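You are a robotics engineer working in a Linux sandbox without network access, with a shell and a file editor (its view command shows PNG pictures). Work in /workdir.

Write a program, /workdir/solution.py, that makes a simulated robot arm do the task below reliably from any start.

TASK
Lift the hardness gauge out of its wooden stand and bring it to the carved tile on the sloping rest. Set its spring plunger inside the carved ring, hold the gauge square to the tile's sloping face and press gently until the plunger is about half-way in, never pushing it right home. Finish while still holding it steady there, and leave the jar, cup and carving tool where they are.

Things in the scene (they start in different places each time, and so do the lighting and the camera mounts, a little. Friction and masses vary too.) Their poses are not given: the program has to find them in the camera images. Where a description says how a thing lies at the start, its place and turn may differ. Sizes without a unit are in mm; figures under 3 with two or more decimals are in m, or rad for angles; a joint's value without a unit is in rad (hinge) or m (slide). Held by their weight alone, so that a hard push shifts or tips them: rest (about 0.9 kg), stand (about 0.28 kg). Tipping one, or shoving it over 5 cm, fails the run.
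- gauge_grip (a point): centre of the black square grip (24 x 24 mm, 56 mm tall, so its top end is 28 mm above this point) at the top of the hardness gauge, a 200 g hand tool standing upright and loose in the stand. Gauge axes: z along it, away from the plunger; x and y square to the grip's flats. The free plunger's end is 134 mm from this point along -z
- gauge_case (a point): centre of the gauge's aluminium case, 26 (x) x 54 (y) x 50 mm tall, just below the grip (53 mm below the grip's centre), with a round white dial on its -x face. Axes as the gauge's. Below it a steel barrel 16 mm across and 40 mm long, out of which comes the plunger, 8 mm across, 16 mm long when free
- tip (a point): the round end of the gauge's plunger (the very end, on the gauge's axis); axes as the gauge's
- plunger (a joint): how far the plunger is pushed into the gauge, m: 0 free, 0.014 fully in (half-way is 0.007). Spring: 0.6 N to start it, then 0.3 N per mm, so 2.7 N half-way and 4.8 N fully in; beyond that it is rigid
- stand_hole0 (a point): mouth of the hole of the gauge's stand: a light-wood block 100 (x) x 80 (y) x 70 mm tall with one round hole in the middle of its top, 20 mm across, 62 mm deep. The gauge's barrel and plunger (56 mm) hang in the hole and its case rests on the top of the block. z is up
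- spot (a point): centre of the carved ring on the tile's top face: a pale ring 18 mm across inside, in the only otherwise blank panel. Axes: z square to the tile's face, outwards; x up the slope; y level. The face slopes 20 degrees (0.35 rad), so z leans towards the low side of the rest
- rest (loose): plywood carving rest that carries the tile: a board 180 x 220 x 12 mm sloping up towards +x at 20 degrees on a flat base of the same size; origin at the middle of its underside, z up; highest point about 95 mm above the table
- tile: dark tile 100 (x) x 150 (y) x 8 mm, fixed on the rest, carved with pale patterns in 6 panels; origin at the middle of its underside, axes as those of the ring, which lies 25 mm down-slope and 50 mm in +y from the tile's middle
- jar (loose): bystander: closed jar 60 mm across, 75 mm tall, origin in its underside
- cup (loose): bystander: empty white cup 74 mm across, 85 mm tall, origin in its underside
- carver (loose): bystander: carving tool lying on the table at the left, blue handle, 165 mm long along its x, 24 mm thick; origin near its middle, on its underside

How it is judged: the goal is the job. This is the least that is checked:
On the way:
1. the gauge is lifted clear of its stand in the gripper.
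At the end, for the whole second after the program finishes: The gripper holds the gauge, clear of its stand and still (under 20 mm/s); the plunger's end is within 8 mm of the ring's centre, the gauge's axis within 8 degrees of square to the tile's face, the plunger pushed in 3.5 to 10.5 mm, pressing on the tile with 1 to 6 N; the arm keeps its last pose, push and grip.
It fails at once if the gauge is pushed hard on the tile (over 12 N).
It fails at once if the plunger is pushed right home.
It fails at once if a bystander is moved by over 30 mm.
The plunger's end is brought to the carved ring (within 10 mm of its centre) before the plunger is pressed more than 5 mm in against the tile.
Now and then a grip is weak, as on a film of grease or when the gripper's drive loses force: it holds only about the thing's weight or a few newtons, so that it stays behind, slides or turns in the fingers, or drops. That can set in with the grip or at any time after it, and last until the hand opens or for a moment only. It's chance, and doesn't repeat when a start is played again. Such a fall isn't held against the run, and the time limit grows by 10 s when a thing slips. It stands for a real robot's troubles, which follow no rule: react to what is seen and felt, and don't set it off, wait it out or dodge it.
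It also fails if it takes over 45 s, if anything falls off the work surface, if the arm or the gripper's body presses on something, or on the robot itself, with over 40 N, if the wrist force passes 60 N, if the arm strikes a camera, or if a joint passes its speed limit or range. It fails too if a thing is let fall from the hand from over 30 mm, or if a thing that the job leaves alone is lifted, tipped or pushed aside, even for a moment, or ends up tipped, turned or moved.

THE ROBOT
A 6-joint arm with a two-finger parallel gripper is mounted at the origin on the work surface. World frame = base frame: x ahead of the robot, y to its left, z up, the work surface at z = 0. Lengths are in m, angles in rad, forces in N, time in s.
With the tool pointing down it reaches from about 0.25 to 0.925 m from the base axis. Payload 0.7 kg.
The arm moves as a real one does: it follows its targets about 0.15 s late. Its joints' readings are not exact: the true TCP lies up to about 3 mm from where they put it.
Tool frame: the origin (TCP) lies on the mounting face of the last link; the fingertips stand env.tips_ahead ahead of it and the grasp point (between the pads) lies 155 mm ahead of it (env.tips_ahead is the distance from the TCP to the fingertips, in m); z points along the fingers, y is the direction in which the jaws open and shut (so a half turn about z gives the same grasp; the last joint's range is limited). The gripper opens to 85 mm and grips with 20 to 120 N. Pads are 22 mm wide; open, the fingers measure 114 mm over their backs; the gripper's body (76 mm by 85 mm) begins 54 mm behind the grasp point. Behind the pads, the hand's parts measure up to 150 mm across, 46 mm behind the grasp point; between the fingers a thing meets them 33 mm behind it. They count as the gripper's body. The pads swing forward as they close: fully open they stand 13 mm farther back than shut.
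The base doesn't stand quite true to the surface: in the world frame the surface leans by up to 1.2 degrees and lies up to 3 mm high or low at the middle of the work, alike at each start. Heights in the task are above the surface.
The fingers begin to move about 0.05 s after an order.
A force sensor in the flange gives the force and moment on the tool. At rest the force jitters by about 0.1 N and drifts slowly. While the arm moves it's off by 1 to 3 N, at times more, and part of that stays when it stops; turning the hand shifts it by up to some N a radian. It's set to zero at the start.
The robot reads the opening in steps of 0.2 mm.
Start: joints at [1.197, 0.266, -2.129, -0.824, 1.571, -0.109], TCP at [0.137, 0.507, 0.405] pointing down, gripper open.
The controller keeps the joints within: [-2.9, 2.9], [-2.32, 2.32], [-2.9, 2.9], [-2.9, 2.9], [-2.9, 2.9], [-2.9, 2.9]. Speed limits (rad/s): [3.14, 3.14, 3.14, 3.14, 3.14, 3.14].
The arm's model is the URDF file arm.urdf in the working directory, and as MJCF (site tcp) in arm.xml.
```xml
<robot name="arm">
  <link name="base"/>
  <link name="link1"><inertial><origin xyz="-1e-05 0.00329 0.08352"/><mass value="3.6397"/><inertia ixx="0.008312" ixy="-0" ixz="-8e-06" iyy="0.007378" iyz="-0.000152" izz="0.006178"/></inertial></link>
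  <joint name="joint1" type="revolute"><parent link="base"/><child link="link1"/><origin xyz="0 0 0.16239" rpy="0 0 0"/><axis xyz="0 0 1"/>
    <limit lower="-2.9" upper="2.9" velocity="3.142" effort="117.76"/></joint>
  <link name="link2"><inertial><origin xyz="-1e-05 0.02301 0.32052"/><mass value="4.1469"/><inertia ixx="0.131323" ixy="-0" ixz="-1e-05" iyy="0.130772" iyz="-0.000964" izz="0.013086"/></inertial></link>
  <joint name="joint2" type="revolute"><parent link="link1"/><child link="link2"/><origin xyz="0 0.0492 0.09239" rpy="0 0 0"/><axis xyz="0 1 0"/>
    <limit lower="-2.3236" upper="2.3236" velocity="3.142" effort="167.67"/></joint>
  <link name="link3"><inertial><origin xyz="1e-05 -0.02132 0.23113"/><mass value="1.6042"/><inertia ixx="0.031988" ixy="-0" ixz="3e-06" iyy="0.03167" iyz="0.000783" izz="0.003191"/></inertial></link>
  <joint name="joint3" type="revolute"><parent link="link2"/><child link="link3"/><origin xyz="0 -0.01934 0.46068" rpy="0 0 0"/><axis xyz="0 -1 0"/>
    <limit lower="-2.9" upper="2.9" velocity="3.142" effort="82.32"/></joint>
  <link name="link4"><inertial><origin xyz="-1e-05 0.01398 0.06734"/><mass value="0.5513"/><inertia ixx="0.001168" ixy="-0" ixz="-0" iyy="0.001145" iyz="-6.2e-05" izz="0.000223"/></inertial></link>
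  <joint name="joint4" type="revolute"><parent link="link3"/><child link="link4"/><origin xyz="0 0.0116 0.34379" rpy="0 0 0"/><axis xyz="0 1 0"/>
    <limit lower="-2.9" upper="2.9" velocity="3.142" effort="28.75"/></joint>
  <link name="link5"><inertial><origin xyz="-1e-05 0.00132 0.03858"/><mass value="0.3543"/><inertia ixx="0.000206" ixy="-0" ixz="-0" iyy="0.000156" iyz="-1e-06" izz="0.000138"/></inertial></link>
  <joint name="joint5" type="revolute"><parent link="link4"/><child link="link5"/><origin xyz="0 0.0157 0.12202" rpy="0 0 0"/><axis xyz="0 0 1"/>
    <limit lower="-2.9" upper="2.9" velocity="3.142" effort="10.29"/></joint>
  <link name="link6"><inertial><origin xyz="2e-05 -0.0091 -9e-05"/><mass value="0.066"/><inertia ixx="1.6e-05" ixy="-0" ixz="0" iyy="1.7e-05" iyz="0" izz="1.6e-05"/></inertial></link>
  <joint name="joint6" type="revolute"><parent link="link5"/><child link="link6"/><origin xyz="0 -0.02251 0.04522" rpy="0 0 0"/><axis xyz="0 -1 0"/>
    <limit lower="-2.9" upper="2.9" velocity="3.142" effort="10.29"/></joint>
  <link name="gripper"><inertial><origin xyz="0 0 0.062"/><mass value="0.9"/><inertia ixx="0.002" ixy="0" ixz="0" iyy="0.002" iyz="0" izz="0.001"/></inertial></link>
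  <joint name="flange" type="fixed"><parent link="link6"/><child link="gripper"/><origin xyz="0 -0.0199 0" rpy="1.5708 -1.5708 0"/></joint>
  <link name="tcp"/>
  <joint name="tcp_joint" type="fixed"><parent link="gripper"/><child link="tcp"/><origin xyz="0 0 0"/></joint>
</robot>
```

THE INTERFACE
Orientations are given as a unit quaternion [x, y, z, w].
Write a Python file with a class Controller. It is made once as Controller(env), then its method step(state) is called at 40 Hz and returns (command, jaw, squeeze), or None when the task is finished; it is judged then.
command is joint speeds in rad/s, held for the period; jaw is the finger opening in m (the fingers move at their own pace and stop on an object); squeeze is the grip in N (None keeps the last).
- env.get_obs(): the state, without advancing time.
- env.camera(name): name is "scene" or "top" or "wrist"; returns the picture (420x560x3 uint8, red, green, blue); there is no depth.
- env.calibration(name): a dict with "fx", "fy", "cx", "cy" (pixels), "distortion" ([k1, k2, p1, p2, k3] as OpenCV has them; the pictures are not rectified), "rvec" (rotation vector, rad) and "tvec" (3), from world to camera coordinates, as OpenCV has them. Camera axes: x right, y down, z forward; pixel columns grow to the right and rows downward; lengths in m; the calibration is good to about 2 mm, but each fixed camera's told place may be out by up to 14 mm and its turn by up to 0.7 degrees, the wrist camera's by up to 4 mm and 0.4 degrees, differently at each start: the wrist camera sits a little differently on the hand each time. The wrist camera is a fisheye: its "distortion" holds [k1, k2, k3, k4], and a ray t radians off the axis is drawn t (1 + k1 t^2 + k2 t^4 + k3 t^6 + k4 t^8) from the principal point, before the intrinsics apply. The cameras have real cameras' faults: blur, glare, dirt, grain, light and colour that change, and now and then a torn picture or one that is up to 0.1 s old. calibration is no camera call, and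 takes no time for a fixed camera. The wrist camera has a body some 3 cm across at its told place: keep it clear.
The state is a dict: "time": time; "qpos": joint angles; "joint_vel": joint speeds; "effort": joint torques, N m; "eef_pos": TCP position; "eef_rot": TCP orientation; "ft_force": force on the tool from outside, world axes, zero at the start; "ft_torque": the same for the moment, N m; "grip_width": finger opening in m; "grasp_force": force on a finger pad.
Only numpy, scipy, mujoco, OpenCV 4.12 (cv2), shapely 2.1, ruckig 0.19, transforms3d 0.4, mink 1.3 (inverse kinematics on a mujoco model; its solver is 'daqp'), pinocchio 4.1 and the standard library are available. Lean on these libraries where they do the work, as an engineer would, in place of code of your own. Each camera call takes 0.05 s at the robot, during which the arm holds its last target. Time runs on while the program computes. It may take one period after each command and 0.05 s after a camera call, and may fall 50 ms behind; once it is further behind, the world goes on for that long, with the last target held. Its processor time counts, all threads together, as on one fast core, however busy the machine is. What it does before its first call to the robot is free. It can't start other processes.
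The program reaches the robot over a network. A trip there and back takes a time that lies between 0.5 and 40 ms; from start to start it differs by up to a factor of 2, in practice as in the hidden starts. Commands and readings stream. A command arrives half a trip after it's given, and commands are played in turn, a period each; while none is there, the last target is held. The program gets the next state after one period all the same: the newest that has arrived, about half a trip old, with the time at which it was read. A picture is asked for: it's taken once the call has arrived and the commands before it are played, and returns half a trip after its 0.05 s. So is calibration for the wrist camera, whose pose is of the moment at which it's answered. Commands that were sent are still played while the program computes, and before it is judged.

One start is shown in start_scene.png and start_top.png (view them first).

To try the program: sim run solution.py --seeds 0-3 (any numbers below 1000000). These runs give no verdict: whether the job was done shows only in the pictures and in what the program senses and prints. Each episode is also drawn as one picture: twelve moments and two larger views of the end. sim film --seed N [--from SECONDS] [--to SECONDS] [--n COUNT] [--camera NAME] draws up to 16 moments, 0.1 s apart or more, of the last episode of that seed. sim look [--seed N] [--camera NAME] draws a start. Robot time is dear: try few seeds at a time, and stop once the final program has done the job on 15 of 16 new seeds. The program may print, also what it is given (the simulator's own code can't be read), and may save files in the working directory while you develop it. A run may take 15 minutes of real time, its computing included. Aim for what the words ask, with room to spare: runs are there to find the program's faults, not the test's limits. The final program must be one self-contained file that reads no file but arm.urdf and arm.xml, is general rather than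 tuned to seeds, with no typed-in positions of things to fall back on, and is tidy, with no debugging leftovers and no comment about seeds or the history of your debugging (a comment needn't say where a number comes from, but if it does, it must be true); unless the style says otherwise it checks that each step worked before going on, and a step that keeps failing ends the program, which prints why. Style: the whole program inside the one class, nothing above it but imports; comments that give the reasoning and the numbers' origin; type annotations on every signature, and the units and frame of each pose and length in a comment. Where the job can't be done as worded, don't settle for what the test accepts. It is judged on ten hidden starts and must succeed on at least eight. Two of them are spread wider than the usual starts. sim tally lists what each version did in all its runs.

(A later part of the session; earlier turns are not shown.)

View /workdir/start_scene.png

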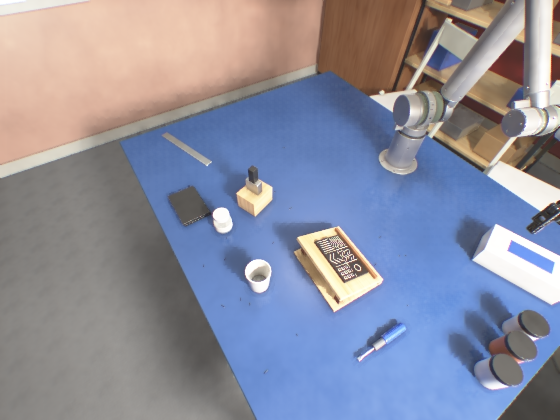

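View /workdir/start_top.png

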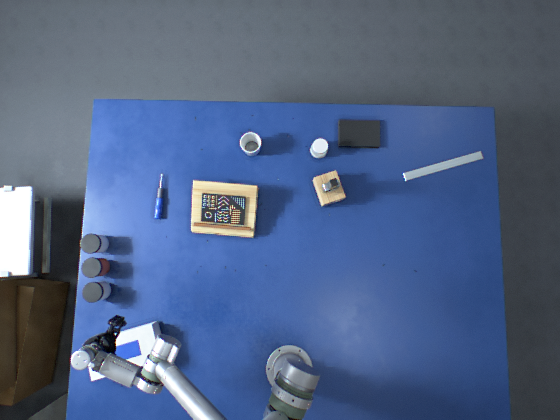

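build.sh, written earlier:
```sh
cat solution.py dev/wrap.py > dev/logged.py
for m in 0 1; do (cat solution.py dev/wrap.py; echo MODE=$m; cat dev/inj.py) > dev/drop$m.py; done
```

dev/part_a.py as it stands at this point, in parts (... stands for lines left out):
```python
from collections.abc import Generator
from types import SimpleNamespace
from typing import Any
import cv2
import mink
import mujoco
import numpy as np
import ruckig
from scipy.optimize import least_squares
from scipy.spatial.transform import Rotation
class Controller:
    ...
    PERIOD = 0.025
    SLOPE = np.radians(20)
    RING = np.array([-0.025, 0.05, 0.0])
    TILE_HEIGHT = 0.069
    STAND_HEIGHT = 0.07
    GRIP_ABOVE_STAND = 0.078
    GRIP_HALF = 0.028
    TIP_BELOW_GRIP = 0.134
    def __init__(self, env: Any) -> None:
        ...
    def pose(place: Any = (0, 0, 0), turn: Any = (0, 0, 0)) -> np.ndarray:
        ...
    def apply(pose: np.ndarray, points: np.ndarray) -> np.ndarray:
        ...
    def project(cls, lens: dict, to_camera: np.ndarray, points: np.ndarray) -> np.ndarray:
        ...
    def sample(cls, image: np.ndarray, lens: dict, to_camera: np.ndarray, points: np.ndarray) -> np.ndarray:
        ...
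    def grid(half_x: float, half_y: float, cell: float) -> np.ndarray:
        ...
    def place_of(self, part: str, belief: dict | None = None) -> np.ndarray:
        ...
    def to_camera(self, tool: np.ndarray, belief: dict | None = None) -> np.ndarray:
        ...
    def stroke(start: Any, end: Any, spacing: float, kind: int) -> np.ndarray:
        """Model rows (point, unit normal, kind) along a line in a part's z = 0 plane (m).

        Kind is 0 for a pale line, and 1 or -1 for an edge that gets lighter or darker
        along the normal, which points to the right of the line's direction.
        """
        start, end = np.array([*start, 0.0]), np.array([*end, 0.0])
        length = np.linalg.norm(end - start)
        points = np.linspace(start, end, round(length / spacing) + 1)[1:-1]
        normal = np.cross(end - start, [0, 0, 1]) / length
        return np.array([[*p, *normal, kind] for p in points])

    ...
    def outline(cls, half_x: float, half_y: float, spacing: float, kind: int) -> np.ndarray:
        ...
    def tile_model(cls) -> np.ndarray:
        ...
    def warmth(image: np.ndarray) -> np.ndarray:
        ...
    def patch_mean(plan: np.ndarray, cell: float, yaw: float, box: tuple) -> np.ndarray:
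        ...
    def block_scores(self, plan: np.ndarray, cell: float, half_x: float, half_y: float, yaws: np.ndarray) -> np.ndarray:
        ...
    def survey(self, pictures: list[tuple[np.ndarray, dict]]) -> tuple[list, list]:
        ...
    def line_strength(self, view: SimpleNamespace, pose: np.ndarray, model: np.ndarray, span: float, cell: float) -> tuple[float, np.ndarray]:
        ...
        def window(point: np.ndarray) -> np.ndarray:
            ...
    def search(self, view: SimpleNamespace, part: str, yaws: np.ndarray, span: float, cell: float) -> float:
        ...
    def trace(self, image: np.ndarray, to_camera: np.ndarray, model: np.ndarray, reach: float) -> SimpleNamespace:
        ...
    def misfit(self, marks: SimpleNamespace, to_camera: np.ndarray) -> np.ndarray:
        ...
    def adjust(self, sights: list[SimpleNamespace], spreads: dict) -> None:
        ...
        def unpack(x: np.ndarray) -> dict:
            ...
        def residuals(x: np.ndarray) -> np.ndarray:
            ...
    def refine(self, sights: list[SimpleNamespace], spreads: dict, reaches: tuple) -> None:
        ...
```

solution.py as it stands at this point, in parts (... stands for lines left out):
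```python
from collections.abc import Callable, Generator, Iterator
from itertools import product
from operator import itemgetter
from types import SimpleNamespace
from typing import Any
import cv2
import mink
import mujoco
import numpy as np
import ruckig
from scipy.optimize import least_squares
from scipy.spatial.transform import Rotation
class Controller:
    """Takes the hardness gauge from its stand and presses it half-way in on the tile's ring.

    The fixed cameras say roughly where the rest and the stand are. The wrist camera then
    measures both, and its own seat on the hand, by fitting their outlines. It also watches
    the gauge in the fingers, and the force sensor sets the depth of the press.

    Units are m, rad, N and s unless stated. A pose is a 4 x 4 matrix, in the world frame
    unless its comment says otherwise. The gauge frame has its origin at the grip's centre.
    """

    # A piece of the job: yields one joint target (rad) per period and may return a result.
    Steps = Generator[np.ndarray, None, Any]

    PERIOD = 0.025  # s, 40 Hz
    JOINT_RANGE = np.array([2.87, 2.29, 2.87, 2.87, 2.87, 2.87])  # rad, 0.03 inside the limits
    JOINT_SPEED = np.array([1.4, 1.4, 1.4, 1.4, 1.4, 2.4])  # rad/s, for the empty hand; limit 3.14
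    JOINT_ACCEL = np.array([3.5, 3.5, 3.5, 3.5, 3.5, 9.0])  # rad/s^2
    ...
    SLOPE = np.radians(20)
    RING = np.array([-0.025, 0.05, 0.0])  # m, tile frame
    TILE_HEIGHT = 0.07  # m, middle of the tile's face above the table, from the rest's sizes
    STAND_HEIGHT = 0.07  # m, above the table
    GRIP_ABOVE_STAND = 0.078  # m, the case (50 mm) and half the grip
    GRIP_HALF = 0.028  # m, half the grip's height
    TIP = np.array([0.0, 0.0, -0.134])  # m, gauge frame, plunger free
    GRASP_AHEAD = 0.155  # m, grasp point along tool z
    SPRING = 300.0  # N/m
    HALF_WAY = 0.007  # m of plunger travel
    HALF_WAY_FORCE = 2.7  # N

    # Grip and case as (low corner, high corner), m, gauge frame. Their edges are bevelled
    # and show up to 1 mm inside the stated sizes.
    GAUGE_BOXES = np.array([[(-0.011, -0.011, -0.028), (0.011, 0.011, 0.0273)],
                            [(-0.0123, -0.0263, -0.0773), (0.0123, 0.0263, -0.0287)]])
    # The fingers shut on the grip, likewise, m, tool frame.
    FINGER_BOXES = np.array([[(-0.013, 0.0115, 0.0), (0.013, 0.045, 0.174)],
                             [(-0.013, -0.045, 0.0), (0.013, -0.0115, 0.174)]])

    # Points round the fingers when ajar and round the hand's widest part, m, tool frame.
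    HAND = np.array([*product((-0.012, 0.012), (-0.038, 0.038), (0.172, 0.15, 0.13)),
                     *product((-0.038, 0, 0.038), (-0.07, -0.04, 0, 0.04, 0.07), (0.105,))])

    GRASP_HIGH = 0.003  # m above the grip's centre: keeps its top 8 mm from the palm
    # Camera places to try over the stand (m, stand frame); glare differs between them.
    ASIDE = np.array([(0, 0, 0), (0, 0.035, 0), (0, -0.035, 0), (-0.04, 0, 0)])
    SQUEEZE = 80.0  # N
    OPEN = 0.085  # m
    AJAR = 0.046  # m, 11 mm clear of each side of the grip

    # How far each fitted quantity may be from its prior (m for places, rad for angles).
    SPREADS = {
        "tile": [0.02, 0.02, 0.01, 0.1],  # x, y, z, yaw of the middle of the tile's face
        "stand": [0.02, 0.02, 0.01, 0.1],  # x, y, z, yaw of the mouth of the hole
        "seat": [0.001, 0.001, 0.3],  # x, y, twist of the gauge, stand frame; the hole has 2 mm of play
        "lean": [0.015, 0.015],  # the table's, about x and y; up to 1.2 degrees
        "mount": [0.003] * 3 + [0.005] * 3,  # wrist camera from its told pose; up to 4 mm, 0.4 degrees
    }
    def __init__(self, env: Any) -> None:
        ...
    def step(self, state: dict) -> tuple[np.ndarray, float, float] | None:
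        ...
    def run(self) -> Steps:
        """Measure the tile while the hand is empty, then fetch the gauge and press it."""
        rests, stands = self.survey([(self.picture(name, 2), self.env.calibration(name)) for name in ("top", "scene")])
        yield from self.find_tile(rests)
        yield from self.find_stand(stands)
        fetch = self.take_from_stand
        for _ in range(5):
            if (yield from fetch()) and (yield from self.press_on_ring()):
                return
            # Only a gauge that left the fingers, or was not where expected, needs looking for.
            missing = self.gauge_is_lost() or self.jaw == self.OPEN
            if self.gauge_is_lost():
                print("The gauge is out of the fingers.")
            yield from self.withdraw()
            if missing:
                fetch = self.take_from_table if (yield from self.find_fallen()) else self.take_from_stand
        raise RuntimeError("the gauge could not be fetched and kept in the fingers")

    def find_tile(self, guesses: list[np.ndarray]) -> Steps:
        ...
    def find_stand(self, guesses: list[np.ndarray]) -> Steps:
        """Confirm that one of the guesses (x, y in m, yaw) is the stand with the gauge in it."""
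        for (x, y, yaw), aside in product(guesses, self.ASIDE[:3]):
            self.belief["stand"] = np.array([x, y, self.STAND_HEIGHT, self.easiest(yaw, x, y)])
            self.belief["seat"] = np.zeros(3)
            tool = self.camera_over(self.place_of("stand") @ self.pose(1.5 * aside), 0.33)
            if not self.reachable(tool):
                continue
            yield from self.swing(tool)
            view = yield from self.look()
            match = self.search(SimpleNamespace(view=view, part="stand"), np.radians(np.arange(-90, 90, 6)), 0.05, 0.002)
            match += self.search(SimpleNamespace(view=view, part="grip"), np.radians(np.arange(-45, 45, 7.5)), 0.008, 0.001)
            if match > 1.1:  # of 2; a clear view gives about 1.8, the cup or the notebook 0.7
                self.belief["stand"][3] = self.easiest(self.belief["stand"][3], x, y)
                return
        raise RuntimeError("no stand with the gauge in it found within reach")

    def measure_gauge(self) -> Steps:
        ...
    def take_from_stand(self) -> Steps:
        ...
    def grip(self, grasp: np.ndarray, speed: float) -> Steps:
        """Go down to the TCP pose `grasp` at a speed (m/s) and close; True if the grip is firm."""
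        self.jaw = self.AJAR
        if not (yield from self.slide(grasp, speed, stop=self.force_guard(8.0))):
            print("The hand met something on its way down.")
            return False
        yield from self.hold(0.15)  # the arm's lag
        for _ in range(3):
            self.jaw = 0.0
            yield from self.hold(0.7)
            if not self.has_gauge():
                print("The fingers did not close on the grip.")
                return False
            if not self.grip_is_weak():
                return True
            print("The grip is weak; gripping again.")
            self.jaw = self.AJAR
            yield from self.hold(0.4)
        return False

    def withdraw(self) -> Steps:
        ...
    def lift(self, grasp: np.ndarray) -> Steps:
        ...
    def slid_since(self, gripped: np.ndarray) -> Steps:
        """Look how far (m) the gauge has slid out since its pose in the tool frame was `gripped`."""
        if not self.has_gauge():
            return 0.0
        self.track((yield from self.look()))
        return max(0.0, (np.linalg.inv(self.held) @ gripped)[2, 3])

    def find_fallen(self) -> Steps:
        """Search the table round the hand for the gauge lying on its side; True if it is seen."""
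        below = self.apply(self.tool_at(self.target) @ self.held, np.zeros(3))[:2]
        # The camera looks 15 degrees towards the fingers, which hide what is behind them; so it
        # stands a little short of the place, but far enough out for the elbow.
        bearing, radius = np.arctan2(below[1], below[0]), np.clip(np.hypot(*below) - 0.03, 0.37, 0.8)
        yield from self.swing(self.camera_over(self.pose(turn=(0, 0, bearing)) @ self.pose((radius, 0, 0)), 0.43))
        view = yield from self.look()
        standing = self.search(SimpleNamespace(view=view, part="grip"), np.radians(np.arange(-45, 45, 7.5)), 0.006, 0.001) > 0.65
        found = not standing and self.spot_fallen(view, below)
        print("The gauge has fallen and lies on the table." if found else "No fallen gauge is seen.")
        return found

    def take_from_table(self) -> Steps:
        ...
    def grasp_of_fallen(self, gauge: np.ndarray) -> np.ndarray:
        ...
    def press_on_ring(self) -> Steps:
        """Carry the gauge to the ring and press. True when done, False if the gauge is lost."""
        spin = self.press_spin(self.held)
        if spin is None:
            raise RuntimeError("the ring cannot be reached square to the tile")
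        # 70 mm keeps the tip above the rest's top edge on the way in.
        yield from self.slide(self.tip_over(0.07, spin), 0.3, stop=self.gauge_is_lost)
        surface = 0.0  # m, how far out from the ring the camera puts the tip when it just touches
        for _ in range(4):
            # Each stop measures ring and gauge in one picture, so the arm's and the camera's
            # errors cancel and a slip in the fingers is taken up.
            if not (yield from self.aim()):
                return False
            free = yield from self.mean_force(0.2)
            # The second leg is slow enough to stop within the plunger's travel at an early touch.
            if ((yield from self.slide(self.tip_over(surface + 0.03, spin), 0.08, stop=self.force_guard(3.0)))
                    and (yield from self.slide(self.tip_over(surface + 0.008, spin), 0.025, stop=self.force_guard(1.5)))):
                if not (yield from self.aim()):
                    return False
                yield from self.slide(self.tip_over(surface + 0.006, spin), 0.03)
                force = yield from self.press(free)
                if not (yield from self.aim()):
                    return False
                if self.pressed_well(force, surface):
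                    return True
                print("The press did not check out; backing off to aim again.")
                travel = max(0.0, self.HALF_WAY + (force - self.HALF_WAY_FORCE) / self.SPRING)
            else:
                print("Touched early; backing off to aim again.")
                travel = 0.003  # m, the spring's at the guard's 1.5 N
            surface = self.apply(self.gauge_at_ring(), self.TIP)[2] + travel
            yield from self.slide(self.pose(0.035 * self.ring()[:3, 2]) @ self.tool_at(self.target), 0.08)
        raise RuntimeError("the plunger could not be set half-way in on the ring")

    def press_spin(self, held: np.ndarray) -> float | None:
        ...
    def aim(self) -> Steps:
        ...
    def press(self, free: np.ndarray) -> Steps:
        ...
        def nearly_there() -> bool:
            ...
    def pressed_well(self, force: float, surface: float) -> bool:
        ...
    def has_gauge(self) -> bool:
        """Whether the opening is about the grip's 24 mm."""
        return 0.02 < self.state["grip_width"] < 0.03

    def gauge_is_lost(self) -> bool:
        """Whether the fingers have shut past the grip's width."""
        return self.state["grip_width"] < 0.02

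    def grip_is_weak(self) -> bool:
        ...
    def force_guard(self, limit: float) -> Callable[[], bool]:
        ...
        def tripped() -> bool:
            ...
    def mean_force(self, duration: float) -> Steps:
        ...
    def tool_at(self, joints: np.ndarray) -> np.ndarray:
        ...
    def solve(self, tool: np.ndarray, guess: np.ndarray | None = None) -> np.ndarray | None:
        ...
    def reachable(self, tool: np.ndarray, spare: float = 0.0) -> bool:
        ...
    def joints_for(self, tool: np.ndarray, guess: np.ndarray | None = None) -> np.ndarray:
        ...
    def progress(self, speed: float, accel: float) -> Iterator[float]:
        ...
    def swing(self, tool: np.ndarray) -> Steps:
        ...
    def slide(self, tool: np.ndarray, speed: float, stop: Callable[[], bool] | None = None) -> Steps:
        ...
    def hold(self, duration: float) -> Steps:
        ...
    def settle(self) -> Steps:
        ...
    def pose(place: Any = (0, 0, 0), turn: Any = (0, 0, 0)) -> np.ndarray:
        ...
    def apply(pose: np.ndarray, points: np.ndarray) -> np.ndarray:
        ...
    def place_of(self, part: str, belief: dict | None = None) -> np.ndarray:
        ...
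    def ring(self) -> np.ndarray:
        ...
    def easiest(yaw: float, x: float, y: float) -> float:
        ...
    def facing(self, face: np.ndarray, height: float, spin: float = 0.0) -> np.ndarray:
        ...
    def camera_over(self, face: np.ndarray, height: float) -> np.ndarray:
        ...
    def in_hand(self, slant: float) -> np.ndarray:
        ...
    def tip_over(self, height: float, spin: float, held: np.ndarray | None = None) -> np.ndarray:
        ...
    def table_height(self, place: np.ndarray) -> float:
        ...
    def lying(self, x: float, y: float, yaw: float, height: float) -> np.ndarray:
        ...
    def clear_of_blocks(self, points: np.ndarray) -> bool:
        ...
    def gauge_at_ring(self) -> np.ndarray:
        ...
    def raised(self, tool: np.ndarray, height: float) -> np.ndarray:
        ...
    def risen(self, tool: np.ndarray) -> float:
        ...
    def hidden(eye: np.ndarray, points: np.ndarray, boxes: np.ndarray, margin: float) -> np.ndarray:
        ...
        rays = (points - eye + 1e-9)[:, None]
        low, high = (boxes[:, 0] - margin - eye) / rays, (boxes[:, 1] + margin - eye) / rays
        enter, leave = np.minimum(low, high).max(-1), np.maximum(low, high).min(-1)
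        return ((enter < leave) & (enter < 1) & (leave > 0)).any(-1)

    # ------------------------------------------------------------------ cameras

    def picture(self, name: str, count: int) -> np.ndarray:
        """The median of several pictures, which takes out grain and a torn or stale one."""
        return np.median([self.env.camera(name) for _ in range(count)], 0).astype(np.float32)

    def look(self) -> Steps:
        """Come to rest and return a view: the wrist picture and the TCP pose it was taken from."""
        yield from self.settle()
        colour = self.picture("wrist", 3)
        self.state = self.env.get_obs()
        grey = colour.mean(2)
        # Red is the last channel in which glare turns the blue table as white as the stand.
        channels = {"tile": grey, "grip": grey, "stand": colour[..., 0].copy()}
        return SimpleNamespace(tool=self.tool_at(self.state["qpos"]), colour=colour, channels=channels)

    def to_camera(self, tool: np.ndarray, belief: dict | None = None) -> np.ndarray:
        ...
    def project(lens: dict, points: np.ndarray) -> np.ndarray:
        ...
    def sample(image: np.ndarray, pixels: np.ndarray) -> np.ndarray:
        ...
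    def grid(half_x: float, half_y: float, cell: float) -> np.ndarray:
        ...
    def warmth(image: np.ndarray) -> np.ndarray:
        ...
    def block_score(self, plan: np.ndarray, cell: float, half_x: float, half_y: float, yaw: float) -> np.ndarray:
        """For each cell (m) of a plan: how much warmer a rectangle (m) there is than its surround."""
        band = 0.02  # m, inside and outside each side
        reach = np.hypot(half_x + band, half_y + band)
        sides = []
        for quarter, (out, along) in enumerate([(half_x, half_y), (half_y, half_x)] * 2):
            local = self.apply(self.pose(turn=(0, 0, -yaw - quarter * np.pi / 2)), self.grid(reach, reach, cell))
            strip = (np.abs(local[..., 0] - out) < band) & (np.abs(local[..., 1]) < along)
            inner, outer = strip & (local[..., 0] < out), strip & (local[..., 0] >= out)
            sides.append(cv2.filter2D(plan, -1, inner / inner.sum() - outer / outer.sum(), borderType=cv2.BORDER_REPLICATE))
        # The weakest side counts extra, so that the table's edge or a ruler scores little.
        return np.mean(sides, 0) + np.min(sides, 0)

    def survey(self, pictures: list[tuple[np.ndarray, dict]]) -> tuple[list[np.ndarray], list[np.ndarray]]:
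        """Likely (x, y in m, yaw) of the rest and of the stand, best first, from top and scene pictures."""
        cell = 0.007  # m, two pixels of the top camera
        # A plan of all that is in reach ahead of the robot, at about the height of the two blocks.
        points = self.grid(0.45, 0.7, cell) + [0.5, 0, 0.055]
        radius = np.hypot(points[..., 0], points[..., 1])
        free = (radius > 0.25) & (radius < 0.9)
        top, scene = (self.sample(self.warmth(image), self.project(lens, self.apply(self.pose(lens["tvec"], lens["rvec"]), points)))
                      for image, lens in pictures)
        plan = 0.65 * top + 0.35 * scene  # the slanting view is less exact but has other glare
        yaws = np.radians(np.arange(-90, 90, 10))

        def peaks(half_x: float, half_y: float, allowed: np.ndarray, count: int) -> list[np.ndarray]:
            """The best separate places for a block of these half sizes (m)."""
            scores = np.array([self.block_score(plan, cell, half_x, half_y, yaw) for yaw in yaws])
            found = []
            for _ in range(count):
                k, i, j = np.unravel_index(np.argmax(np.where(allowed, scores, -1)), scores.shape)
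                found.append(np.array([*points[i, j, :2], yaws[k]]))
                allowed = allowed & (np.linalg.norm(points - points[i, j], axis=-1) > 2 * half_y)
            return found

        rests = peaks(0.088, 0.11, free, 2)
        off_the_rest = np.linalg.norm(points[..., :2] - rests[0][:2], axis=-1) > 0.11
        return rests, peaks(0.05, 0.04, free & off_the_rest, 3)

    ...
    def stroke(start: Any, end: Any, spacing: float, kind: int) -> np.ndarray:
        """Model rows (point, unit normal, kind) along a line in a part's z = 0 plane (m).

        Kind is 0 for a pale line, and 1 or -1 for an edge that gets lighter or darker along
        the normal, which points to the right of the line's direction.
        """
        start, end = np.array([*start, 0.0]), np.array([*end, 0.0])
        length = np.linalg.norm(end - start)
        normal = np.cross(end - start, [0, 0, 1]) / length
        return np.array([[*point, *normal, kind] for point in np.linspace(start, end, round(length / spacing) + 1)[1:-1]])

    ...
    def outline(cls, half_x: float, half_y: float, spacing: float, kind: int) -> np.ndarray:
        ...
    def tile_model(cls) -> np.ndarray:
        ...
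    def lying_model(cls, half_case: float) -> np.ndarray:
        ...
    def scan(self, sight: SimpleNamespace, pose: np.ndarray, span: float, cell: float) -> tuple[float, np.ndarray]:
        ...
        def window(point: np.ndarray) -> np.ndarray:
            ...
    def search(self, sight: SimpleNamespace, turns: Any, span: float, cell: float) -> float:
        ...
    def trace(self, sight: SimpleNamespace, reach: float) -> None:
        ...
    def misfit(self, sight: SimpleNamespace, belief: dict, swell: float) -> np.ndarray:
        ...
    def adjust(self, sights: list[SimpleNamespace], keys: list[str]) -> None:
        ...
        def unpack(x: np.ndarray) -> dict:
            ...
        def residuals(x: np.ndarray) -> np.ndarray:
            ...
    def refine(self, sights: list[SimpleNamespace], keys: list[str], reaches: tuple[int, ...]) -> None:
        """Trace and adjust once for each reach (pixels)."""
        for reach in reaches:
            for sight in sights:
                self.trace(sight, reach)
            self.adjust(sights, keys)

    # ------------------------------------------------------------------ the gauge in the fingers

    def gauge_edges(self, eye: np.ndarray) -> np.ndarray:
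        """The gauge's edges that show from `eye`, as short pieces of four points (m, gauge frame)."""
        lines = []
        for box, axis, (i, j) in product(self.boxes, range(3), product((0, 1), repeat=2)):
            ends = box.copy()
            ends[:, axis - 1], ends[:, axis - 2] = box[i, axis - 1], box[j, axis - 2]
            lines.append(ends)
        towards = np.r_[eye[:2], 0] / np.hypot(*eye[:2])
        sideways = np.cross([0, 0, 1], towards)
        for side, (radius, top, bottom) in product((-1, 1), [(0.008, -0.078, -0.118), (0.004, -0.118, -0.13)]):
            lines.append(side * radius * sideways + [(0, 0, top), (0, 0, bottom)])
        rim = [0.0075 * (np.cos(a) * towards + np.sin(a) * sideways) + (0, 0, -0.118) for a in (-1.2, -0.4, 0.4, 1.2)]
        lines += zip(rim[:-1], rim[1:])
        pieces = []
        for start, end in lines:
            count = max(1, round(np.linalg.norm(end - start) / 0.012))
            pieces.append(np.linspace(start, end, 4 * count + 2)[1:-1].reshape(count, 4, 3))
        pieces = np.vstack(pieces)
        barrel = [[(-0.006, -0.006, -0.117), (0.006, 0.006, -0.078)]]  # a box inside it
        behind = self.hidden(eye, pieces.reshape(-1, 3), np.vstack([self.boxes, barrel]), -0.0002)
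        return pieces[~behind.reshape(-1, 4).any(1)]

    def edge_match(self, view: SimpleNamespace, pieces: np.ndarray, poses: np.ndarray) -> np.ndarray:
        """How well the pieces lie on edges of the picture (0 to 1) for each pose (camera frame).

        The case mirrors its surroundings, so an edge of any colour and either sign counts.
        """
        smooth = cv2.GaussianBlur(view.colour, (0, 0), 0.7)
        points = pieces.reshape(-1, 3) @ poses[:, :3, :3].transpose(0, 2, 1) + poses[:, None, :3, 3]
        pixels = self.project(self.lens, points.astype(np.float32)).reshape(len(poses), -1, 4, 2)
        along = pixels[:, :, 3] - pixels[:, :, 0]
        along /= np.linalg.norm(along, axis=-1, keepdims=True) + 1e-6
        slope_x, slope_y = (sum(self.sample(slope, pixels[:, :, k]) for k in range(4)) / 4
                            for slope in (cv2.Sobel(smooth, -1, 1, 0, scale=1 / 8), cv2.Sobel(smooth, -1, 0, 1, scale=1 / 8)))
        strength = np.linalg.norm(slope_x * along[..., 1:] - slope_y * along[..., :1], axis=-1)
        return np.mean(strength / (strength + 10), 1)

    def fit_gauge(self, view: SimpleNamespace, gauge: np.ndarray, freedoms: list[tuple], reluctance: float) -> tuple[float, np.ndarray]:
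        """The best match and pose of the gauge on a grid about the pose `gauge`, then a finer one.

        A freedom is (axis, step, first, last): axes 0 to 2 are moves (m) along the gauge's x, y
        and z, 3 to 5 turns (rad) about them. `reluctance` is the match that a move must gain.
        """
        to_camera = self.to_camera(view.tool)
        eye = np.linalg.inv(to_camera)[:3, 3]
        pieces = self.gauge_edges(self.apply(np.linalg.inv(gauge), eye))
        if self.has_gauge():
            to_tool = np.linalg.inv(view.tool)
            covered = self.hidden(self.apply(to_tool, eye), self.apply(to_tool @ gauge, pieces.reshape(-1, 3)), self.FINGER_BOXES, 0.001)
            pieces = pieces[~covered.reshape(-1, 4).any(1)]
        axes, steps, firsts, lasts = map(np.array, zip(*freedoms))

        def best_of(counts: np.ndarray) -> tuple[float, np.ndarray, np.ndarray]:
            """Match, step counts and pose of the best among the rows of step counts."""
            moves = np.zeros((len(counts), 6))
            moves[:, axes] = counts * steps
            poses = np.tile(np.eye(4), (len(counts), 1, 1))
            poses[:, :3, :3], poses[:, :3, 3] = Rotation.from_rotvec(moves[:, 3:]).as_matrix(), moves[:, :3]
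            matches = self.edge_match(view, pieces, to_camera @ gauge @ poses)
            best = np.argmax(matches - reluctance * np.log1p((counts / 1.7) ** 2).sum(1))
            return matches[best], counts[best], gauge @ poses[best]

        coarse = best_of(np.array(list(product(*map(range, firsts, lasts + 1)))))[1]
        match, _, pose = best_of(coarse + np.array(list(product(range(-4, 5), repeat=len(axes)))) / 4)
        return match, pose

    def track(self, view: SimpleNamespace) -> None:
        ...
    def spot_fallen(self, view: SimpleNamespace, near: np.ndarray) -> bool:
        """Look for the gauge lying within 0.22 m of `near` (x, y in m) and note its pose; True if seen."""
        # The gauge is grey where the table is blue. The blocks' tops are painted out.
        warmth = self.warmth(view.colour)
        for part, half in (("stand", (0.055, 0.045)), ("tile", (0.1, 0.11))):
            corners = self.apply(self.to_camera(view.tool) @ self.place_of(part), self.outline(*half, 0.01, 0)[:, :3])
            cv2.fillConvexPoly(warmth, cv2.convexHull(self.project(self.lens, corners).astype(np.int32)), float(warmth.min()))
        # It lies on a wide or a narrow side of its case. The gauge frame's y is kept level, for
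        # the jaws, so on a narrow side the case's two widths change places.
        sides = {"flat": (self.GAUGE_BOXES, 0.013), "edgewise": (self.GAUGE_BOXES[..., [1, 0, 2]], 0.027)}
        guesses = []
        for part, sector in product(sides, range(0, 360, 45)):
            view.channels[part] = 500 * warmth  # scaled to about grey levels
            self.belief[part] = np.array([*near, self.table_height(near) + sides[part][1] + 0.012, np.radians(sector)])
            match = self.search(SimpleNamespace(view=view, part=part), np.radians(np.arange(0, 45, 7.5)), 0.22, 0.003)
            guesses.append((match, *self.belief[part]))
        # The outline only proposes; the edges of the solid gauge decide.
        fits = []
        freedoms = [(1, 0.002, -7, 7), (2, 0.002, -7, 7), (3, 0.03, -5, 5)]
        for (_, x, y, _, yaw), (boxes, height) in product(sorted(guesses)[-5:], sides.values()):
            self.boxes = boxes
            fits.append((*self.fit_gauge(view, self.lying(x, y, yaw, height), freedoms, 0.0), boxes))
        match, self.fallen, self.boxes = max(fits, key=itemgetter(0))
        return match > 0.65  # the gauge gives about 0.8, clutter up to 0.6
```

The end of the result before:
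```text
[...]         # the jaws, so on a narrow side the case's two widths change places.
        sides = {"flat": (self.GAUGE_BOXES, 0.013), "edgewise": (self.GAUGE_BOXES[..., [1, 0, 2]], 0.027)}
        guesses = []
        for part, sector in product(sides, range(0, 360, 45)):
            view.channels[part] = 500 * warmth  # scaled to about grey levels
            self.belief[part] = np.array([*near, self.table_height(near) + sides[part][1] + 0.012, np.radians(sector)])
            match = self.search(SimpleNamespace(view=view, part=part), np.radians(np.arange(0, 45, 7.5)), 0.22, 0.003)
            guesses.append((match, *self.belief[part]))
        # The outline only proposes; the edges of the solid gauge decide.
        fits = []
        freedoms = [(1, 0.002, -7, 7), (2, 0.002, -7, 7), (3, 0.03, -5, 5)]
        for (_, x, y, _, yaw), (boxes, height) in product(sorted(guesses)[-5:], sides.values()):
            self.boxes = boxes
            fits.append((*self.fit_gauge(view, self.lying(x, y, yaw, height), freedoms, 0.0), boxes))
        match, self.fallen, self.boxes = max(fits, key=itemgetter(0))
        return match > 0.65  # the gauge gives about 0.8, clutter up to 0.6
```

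```bash
cd /workdir; python - <<'E'
exec(open('dev/edit.py').read())
rep('''        """Whether the opening is about the grip's 24 mm."""
        return 0.02 < self.state["grip_width"] < 0.03''','''        """Whether the fingers are told to shut and something the size of the grip stops them."""
        return self.jaw == 0.0 and not self.gauge_is_lost()''')
rep('''"""Whether the fingers have shut past the grip's width."""''','''"""Whether the fingers have shut well past the grip's 24 mm."""''')
rep('''            if not self.has_gauge():
                print("The fingers did not close''','''            if abs(self.state["grip_width"] - 0.024) > 0.004:
                print("The fingers did not close''')
rep('self.picture(name, 2)','self.picture(name)');rep('self.picture("wrist", 3)','self.picture("wrist")')
rep('''    def picture(self, name: str, count: int) -> np.ndarray:
        """The median of several pictures, which takes out grain and a torn or stale one."""
        return np.median([self.env.camera(name) for _ in range(count)], 0)''','''    def picture(self, name: str) -> np.ndarray:
        """The median of three pictures, which lessens grain and takes out a torn or stale one."""
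        return np.median([self.env.camera(name) for _ in range(3)], 0)''')
rep('''            match = self.search(SimpleNamespace(view=view, part="stand"), np.radians(np.arange(-90, 90, 6)), 0.05, 0.002)
            match += self.search(SimpleNamespace(view=view, part="grip"), np.radians(np.arange(-45, 45, 7.5)), 0.008, 0.001)
''','''            stand, grip = (SimpleNamespace(view=view, part=part) for part in ("stand", "grip"))
            match = self.search(stand, np.radians(np.arange(-90, 90, 6)), 0.05, 0.002)
            match += self.search(grip, np.radians(np.arange(-45, 45, 7.5)), 0.008, 0.001)
''')
rep('''        standing = self.search(SimpleNamespace(view=view, part="grip"), np.radians(np.arange(-45, 45, 7.5)), 0.006, 0.001) > 0.65
''','''        grip = SimpleNamespace(view=view, part="grip")  # it may have dropped back into its hole
        standing = self.search(grip, np.radians(np.arange(-45, 45, 7.5)), 0.006, 0.001) > 0.65
''')
rep('''            if ((yield from self.slide(self.tip_over(surface + 0.03, spin), 0.08, stop=self.force_guard(3.0)))
                    and (yield from self.slide(self.tip_over(surface + 0.008, spin), 0.025, stop=self.force_guard(1.5)))):
''','''            far, near = (self.tip_over(surface + height, spin) for height in (0.03, 0.008))
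            if ((yield from self.slide(far, 0.08, stop=self.force_guard(3.0)))
                    and (yield from self.slide(near, 0.025, stop=self.force_guard(1.5)))):
''')
rep('''            sides.append(cv2.filter2D(plan, -1, inner / inner.sum() - outer / outer.sum(), borderType=cv2.BORDER_REPLICATE))''','''            kernel = inner / inner.sum() - outer / outer.sum()
            sides.append(cv2.filter2D(plan, -1, kernel, borderType=cv2.BORDER_REPLICATE))''')
between('        top, scene = (self.sample','        yaws = np.radians(np.arange(-90, 90, 10))','''        plan = np.zeros(radius.shape, np.float32)
        # The slanting view counts less; it is less exact, but its glare falls elsewhere.
        for (image, lens), weight in zip(pictures, (0.65, 0.35)):
            pixels = self.project(lens, self.apply(self.pose(lens["tvec"], lens["rvec"]), points))
            plan += weight * self.sample(self.warmth(image), pixels)
''')
rep('''        return np.array([[*point, *normal, kind] for point in np.linspace(start, end, round(length / spacing) + 1)[1:-1]])''','''        points = np.linspace(start, end, round(length / spacing) + 1)[1:-1]
        return np.array([[*point, *normal, kind] for point in points])''')
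rep('''        slope_x, slope_y = (sum(self.sample(slope, pixels[:, :, k]) for k in range(4)) / 4
                            for slope in (cv2.Sobel(smooth, -1, 1, 0, scale=1 / 8), cv2.Sobel(smooth, -1, 0, 1, scale=1 / 8)))
''','''        slopes = cv2.Sobel(smooth, -1, 1, 0, scale=1 / 8), cv2.Sobel(smooth, -1, 0, 1, scale=1 / 8)
        slope_x, slope_y = (sum(self.sample(slope, pixels[:, :, k]) for k in range(4)) / 4 for slope in slopes)
''')
rep('''        return np.mean(strength / (strength + 10), 1)''','''        return np.mean(strength / (strength + 10), 1)  # levels off above 10 grey levels a pixel''')
rep('''gauge: np.ndarray, freedoms: list[tuple], reluctance: float) ->''','''gauge: np.ndarray, freedoms: list[tuple],
                  reluctance: float) ->''')
rep('''`reluctance` is the match that a move must gain.''','''`reluctance` scales the match that a move must gain.''')
rep('''            covered = self.hidden(self.apply(to_tool, eye), self.apply(to_tool @ gauge, pieces.reshape(-1, 3)), self.FINGER_BOXES, 0.001)
''','''            points = self.apply(to_tool @ gauge, pieces.reshape(-1, 3))
            covered = self.hidden(self.apply(to_tool, eye), points, self.FINGER_BOXES, 0.001)
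''')
rep('''            cv2.fillConvexPoly(warmth, cv2.convexHull(self.project(self.lens, corners).astype(np.int32)), float(warmth.min()))''','''            hull = cv2.convexHull(self.project(self.lens, corners).astype(np.int32))
            cv2.fillConvexPoly(warmth, hull, float(warmth.min()))''')
rep('''        towards = np.r_[eye[:2], 0]''','''        # The outlines of the barrel and the plunger, and the near half of the barrel's end.
        towards = np.r_[eye[:2], 0]''')
rep('''    # ------------------------------------------------------------------ the gauge in the fingers''','''    # ------------------------------------------------------------------ the solid gauge, held or fallen''')
rep('''    Units are m, rad''','''    A view is a wrist picture with the TCP pose it was taken from. A sight is one part in one
    view, with the marks traced on it and the share of them that agrees with the fit.

    Units are m, rad''')
rep("    # The fingers shut on the grip, likewise, m, tool frame.","    # Rough boxes round the fingers when shut on the grip, m, tool frame.")
rep("    SQUEEZE = 80.0  # N","    SQUEEZE = 80.0  # N; firm enough to hold the gauge level by its grip, should it fall over")
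save()
E
awk 'length>120{print FILENAME": "FNR": "length}' solution.py; sed -n 284,560p solution.py
```

```text
            return 0.0
        self.track((yield from self.look()))
        return max(0.0, (np.linalg.inv(self.held) @ gripped)[2, 3])

    def find_fallen(self) -> Steps:
        """Search the table round the hand for the gauge lying on its side; True if it is seen."""
        below = self.apply(self.tool_at(self.target) @ self.held, np.zeros(3))[:2]
        # The camera looks 15 degrees towards the fingers, which hide what is behind them; so it
        # stands a little short of the place, but far enough out for the elbow.
        bearing, radius = np.arctan2(below[1], below[0]), np.clip(np.hypot(*below) - 0.03, 0.37, 0.8)
        yield from self.swing(self.camera_over(self.pose(turn=(0, 0, bearing)) @ self.pose((radius, 0, 0)), 0.43))
        view = yield from self.look()
        grip = SimpleNamespace(view=view, part="grip")  # it may have dropped back into its hole
        standing = self.search(grip, np.radians(np.arange(-45, 45, 7.5)), 0.006, 0.001) > 0.65
        found = not standing and self.spot_fallen(view, below)
        print("The gauge has fallen and lies on the table." if found else "No fallen gauge is seen.")
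        return found

    def take_from_table(self) -> Steps:
        """Measure the fallen gauge, grip it across its grip and lift it; True if that worked."""
        yield from self.swing(self.raised(self.grasp_of_fallen(self.fallen), 0.13))
        freedoms = [(0, 0.0015, -2, 2), (1, 0.0012, -7, 7), (2, 0.0012, -7, 7), (3, 0.015, -6, 6)]
        match, gauge = self.fit_gauge((yield from self.look()), self.fallen, freedoms, 0.01)
        if match < 0.5:
            print("The fallen gauge's edges did not fit.")
            return False
        grasp = self.grasp_of_fallen(gauge)
        self.held = np.linalg.inv(grasp) @ gauge
        if self.held[1, 1] > 0:  # the gauge is symmetric; keep its y against the tool's, as `in_hand` does
            self.held = self.held @ self.pose(turn=(0, 0, np.pi))
        self.jaw = self.AJAR
        yield from self.slide(self.raised(grasp, 0.05), 0.15)
        if not (yield from self.grip(grasp, 0.04)):
            return False
        yield from self.slide(self.raised(grasp, 0.18), 0.2, stop=self.gauge_is_lost)
        return self.has_gauge()

    def grasp_of_fallen(self, gauge: np.ndarray) -> np.ndarray:
        """A TCP pose that grips the gauge lying at the pose `gauge` and can then press with it."""
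        # Straight down with the tip on the camera's side is best. Other slants are for the ends
        # of the arm's reach, and negative ones for a tip that the last joint cannot turn to.
        for slant, shift in product(np.radians([90, 70, 110, 50, -90, -70, -110]), (0.0, -0.012, 0.012)):
            held = self.in_hand(slant) @ self.pose((0, 0, shift))
            grasp = gauge @ self.pose(turn=(0, 0, np.pi * (slant < 0))) @ np.linalg.inv(held)
            # The fingertips stay 4 mm above the table.
            lowest = self.apply(grasp, self.HAND)[:, 2].min()
            grasp = self.raised(grasp, max(0.0, self.table_height(gauge[:2, 3]) + 0.004 - lowest))
            if (self.clear_of_blocks(self.apply(grasp, self.HAND)) and self.reachable(grasp, 0.01)
                    and self.reachable(self.raised(grasp, 0.18), 0.01) and self.press_spin(held) is not None):
                return grasp
        raise RuntimeError("the fallen gauge lies where the hand cannot grip it")

    def press_on_ring(self) -> Steps:
        """Carry the gauge to the ring and press. True when done, False if the gauge is lost."""
        spin = self.press_spin(self.held)
        if spin is None:
            raise RuntimeError("the ring cannot be reached square to the tile")
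        # 70 mm keeps the tip above the rest's top edge on the way in.
        yield from self.slide(self.tip_over(0.07, spin), 0.3, stop=self.gauge_is_lost)
        surface = 0.0  # m, how far out from the ring the camera puts the tip when it just touches
        for _ in range(4):
            # Each stop measures ring and gauge in one picture, so the arm's and the camera's
            # errors cancel and a slip in the fingers is taken up.
            if not (yield from self.aim()):
                return False
            free = yield from self.mean_force(0.2)
            # The second leg is slow enough to stop within the plunger's travel at an early touch.
            far, near = (self.tip_over(surface + height, spin) for height in (0.03, 0.008))
            if ((yield from self.slide(far, 0.08, stop=self.force_guard(3.0)))
                    and (yield from self.slide(near, 0.025, stop=self.force_guard(1.5)))):
                if not (yield from self.aim()):
                    return False
                yield from self.slide(self.tip_over(surface + 0.006, spin), 0.03)
                force = yield from self.press(free)
                if not (yield from self.aim()):
                    return False
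                if self.pressed_well(force, surface):
                    return True
                print("The press did not check out; backing off to aim again.")
                travel = max(0.0, self.HALF_WAY + (force - self.HALF_WAY_FORCE) / self.SPRING)
            else:
                print("Touched early; backing off to aim again.")
                travel = 0.003  # m, the spring's at the guard's 1.5 N
            surface = self.apply(self.gauge_at_ring(), self.TIP)[2] + travel
            yield from self.slide(self.pose(0.035 * self.ring()[:3, 2]) @ self.tool_at(self.target), 0.08)
        raise RuntimeError("the plunger could not be set half-way in on the ring")

    def press_spin(self, held: np.ndarray) -> float | None:
        """A reachable turn (rad) of the gauge about the tile's normal, for its pose in the tool frame.

        A quarter turn is best for a straight grasp: the pads' faces then carry the tilted
        gauge's weight, which does not try to swing it between them. A slanted grasp keeps
        the hand most upright with no turn.
        """
        straight = abs(held[0, 2]) < 0.15
        for spin in np.radians([-90, 90, -60, 60, 0] if straight else [0, -25, 25, -50, 50]):
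            # With the tip slanted away from the camera, the same posture is a half turn on.
            spin += np.pi * (not straight and held[0, 2] > 0)
            above, pressed = (self.tip_over(height, spin, held) for height in (0.07, -self.HALF_WAY))
            camera = np.linalg.inv(self.ring()) @ pressed @ self.told_mount  # ring frame; its body's radius is 15 mm
            if camera[2, 3] > 0.022 and self.reachable(above, 0.04) and self.reachable(pressed, 0.07):
                return spin
        return None

    def aim(self) -> Steps:
        """Measure the gauge in the fingers and the tile beyond it; False if the gauge is gone."""
        if self.gauge_is_lost():
            return False
        view = yield from self.look()
        self.track(view)
        sight = SimpleNamespace(view=view, part="tile", gauge=view.tool @ self.held)
        before = self.belief["tile"]
        self.refine([sight], ["tile"], (3, 2))
        if sight.agreement < 0.6:
            self.belief["tile"] = before
        return self.has_gauge()

    def press(self, free: np.ndarray) -> Steps:
        """Push along the tile's normal until the spring gives its half-way force; return that force.

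        `free` is the sensor's reading (N, world axes) taken well clear of the tile.
        """
        normal = self.ring()[:3, 2]
        stroke = 0.02  # m: 6 mm of gap, 7 mm of plunger and 7 mm for error in the measured height
        # The sensor's zero shifts with every fast move or turn but hardly at a creep, so it is
        # taken just above the tile; and again farther out if the plunger seems to touch already.
        yield from self.settle()
        zero = yield from self.mean_force(0.4)
        if (zero - free) @ normal > 0.7:
            stroke += 0.012
            yield from self.slide(self.pose(0.012 * normal) @ self.tool_at(self.target), 0.025)
            yield from self.settle()
            zero = yield from self.mean_force(0.4)
        recent = [0.0] * 3

        def nearly_there() -> bool:
            """At 6 mm/s the arm's lag adds about 0.4 N after the stop."""
            recent.append((self.state["ft_force"] - zero) @ normal)
            return np.mean(recent[-3:]) > self.HALF_WAY_FORCE - 0.6 or self.gauge_is_lost()

        yield from self.slide(self.pose(-stroke * normal) @ self.tool_at(self.target), 0.006, stop=nearly_there)
        for attempt in range(4):
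            yield from self.settle()
            force = ((yield from self.mean_force(0.3)) - zero) @ normal
            short = (self.HALF_WAY_FORCE - force) / self.SPRING
            if abs(short) < 0.0008 or force < 0.5 or attempt == 3:
                break
            yield from self.slide(self.pose(-np.clip(short, -0.004, 0.003) * normal) @ self.tool_at(self.target), 0.006)
        return force

    def pressed_well(self, force: float, surface: float) -> bool:
        """Whether the felt force (N) and the last picture, given `surface` (m), agree that it is done."""
        gauge = self.gauge_at_ring()
        tip = self.apply(gauge, self.TIP)
        depth, off, tilt = surface - tip[2], np.hypot(*tip[:2]), np.degrees(np.arccos(min(gauge[2, 2], 1.0)))
        print(f"Pressing with {force:.2f} N; by the camera {depth * 1000:.1f} mm in, "
              f"{off * 1000:.1f} mm from the ring's centre, {tilt:.1f} degrees from square.")
        # The camera's depth is only good to a few mm; it guards against a false force reading.
        # Within 4 mm of the centre, the whole width of the plunger is inside the ring.
        felt = abs(force - self.HALF_WAY_FORCE) < 0.45
        return felt and abs(depth - self.HALF_WAY) < 0.0045 and off < 0.004 and tilt < 4

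    # ------------------------------------------------------------------ touch

    def has_gauge(self) -> bool:
        """Whether the fingers are told to shut and something the size of the grip stops them."""
        return self.jaw == 0.0 and not self.gauge_is_lost()

    def gauge_is_lost(self) -> bool:
        """Whether the fingers have shut well past the grip's 24 mm."""
        return self.state["grip_width"] < 0.02

    def grip_is_weak(self) -> bool:
        """Whether the pads press with under three quarters of the ordered squeeze."""
        return self.state["grasp_force"] < 0.75 * self.SQUEEZE

    def force_guard(self, limit: float) -> Callable[[], bool]:
        """A test for the upward force having grown by `limit` (N) from now, over three readings."""
        readings = [self.state["ft_force"][2]] * 3

        def tripped() -> bool:
            """The zero is the mean of the first readings, before the arm has followed its target."""
            readings.append(self.state["ft_force"][2])
            return np.mean(readings[-3:]) - np.mean(readings[2:9]) > limit

        return tripped

    def mean_force(self, duration: float) -> Steps:
        """Hold still for a time (s) and return the mean force (N, world axes)."""
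        readings = []
        for target in self.hold(duration):
            yield target
            readings.append(self.state["ft_force"])
        return np.mean(readings, 0)

    # ------------------------------------------------------------------ motion

    def tool_at(self, joints: np.ndarray) -> np.ndarray:
        """The TCP's pose at the given joint angles (rad)."""
        self.arm.update(joints)
        return self.arm.get_transform_frame_to_world("tcp", "site").as_matrix()

    def solve(self, tool: np.ndarray, guess: np.ndarray | None = None) -> np.ndarray | None:
        """Joint angles (rad) for a TCP pose, limits aside, with elbow and wrist as at the start."""
        if guess is None:
            # The starting posture, turned to face the pose. With the tool down, its yaw is
            # the first joint's angle less the last's.
            bearing, yaw = np.arctan2(tool[1, 3], tool[0, 3]), np.arctan2(-tool[0, 1], tool[1, 1]) + np.pi
            guess = np.r_[bearing, self.posture[1:5], bearing - yaw]
        self.arm.update(guess)
        self.goal.set_target(mink.SE3.from_matrix(tool))
        for _ in range(40):
            move = mink.solve_ik(self.arm, [self.goal], 1.0, "daqp", damping=1e-6, limits=[])
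            size = np.abs(move).max()
            self.arm.integrate_inplace(move * 0.3 / max(size, 0.3), 1.0)  # at most 0.3 rad a step
            if size < 1e-4:
                break
        joints = (self.arm.q + np.pi) % (2 * np.pi) - np.pi
        same_sides = np.all(joints[[2, 4]] * self.posture[[2, 4]] > 0)
        return joints if same_sides and np.abs(self.goal.compute_error(self.arm)).max() < 1e-3 else None

    def reachable(self, tool: np.ndarray, spare: float = 0.0) -> bool:
        """Whether a TCP pose is within the joints' ranges, with `spare` (rad) to spare."""
        joints = self.solve(tool)
        return joints is not None and bool(np.all(np.abs(joints) + spare < self.JOINT_RANGE))

    def joints_for(self, tool: np.ndarray, guess: np.ndarray | None = None) -> np.ndarray:
        """Joint angles (rad) for a TCP pose that the job cannot do without."""
        joints = self.solve(tool, guess)
        if joints is None or np.any(np.abs(joints) > self.JOINT_RANGE):
            raise RuntimeError(f"the hand cannot reach {np.round(tool[:3, 3], 3)}")
        return joints

    def progress(self, speed: float, accel: float) -> Iterator[float]:
        """A jerk-limited run from 0 to 1, one value a period, within a speed (1/s) and acceleration."""
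        request = ruckig.InputParameter(1)
        request.current_position, request.target_position = [0.0], [1.0]
        request.max_velocity, request.max_acceleration, request.max_jerk = [speed], [accel], [8 * accel]
        path = ruckig.Trajectory(1)
        ruckig.Ruckig(1).calculate(request, path)
        for k in range(1, int(path.duration / self.PERIOD) + 2):
            yield path.at_time(min(k * self.PERIOD, path.duration))[0][0]

    def swing(self, tool: np.ndarray) -> Steps:
        """Move the empty hand to a TCP pose along a straight line in joint space."""
        start, change = self.target, self.joints_for(tool) - self.target
        size = np.maximum(np.abs(change), 1e-3)
        for share in self.progress(np.min(self.JOINT_SPEED / size), np.min(self.JOINT_ACCEL / size)):
            yield start + share * change

    def slide(self, tool: np.ndarray, speed: float, stop: Callable[[], bool] | None = None) -> Steps:
        """Move the grasp point straight to where the TCP pose `tool` puts it, at a speed (m/s).

        Returns False if `stop` ended the move early. The hand turns as it would on a move in
        joint space, so that the last joint takes the way round that its range allows.
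        """
        start, change = self.target, self.joints_for(tool) - self.target
        grasp_point = np.array([0, 0, self.GRASP_AHEAD])
        first, last = self.apply(self.tool_at(start), grasp_point), self.apply(tool, grasp_point)
        # A radian at a joint counts as 0.2 m, which gives the joints about 1.5 rad/s at 0.3 m/s.
        length = max(np.linalg.norm(last - first), 0.2 * np.abs(change).max(), 1e-4)
        # 0.5 m/s^2 adds only a twentieth to the load on the grip.
        for share in self.progress(speed / length, 0.5 / length):
            if stop and stop():
                return False
            waypoint = self.tool_at(start + share * change)
            waypoint[:3, 3] += first + share * (last - first) - self.apply(waypoint, grasp_point)
            joints = self.joints_for(waypoint, self.target)
            if np.abs(joints - self.target).max() > 2.8 * self.PERIOD:
                raise RuntimeError("the straight move would be too fast for a joint")
            yield joints
        return True

    def hold(self, duration: float) -> Steps:
        """Keep the present target for a time (s)."""
        for _ in range(round(duration / self.PERIOD)):
            yield self.target
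```

```bash
cd /workdir; python - <<'E'
exec(open('dev/edit.py').read())
rep('''        spin = self.press_spin(self.held)
''','''        spin = self.press_spin(self.held, spare=0.02)  # less than was planned, as the gauge may have shifted
''')
rep("def press_spin(self, held: np.ndarray) ->","def press_spin(self, held: np.ndarray, spare: float = 0.07) ->")
rep('''        the hand most upright with no turn.
''','''        the hand most upright with no turn. `spare` (rad) is left within each joint's range.
''')
rep("self.reachable(above, 0.04) and self.reachable(pressed, 0.07)","self.reachable(above, spare) and self.reachable(pressed, spare)")
save()
E
sh dev/build.sh; sim run dev/slid1.py --seeds 31; sim run dev/drop1.py --seeds 24
```

```text
seed 31: ran (34.73 s, 0.64 s of it while the program computed)
  peaks (forces smoothed over 0.04 s; joint_speed as a share of its limit): {'wrist_N': 8.83, 'joint_speed': 0.74}
  printed:
    id 640_196_-196
      2.4 find_tile [0.57]
      10.4 measure_gauge [1.   1.   0.8  0.9  0.97 0.99]
      13.3 tip [ -3.    0.  306.5] swing 0.8 pad 80
      14.9 tip [ -2.1   0.  307.5] swing 0.3 pad 80
    true-ish [ -2.0994   0.     307.4954]
    Pressing with 2.48 N; by the camera -7.3 mm in, 1.0 mm from the ring's centre, 0.1 degrees from square.
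    The press did not check out; backing off to aim again.
    Pressing with 2.93 N; by the camera 7.7 mm in, 1.0 mm from the ring's centre, 0.1 degrees from square.
seed 31 drawn, picture: /workdir/pics/film_28_31.png
1 run
seed 24: ran (53.51 s, 3.57 s of it while the program computed)
  peaks (forces smoothed over 0.04 s; joint_speed as a share of its limit): {'wrist_N': 8.68, 'joint_speed': 0.74}
  printed:
    id 619_245_-203
      7.5 measure_gauge [0.82 0.64]
      8.7 measure_gauge [0.82 0.61 0.4  0.33 0.97 0.98]
    The gauge was not seen in its stand.
    No fallen gauge is seen.
      11.9 measure_gauge [0.82 0.68]
      13.1 measure_gauge [0.85 0.64 0.48 0.33 0.97 0.98]
      16.1 tip [-20.2   0.  287.4] swing 7.2 pad 78
      17.7 tip [-23.8   0.  300.6] swing 7.7 pad 78
    The gauge has slid 10 mm; carrying it higher.
    inject 1
    The gauge has fallen and lies on the table.
    The gauge is out of the fingers.
    The gauge has fallen and lies on the table.
    The grip is weak; gripping again.
      45.4 tip [134.4   0.  125.5] swing -54.6 pad 79
      45.4 aim [0.]
      47.9 tip [134.5   0.  125.7] swing -54.6 pad 79
      47.9 aim [0.01]
      52.1 tip [134.5   0.  125.7] swing -54.6 pad 79
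      52.1 aim [0.05]
    Pressing with 2.57 N; by the camera 7.7 mm in, 0.6 mm from the ring's centre, 0.1 degrees from square.
seed 24 drawn, picture: /workdir/pics/film_29_24.png
1 run
```

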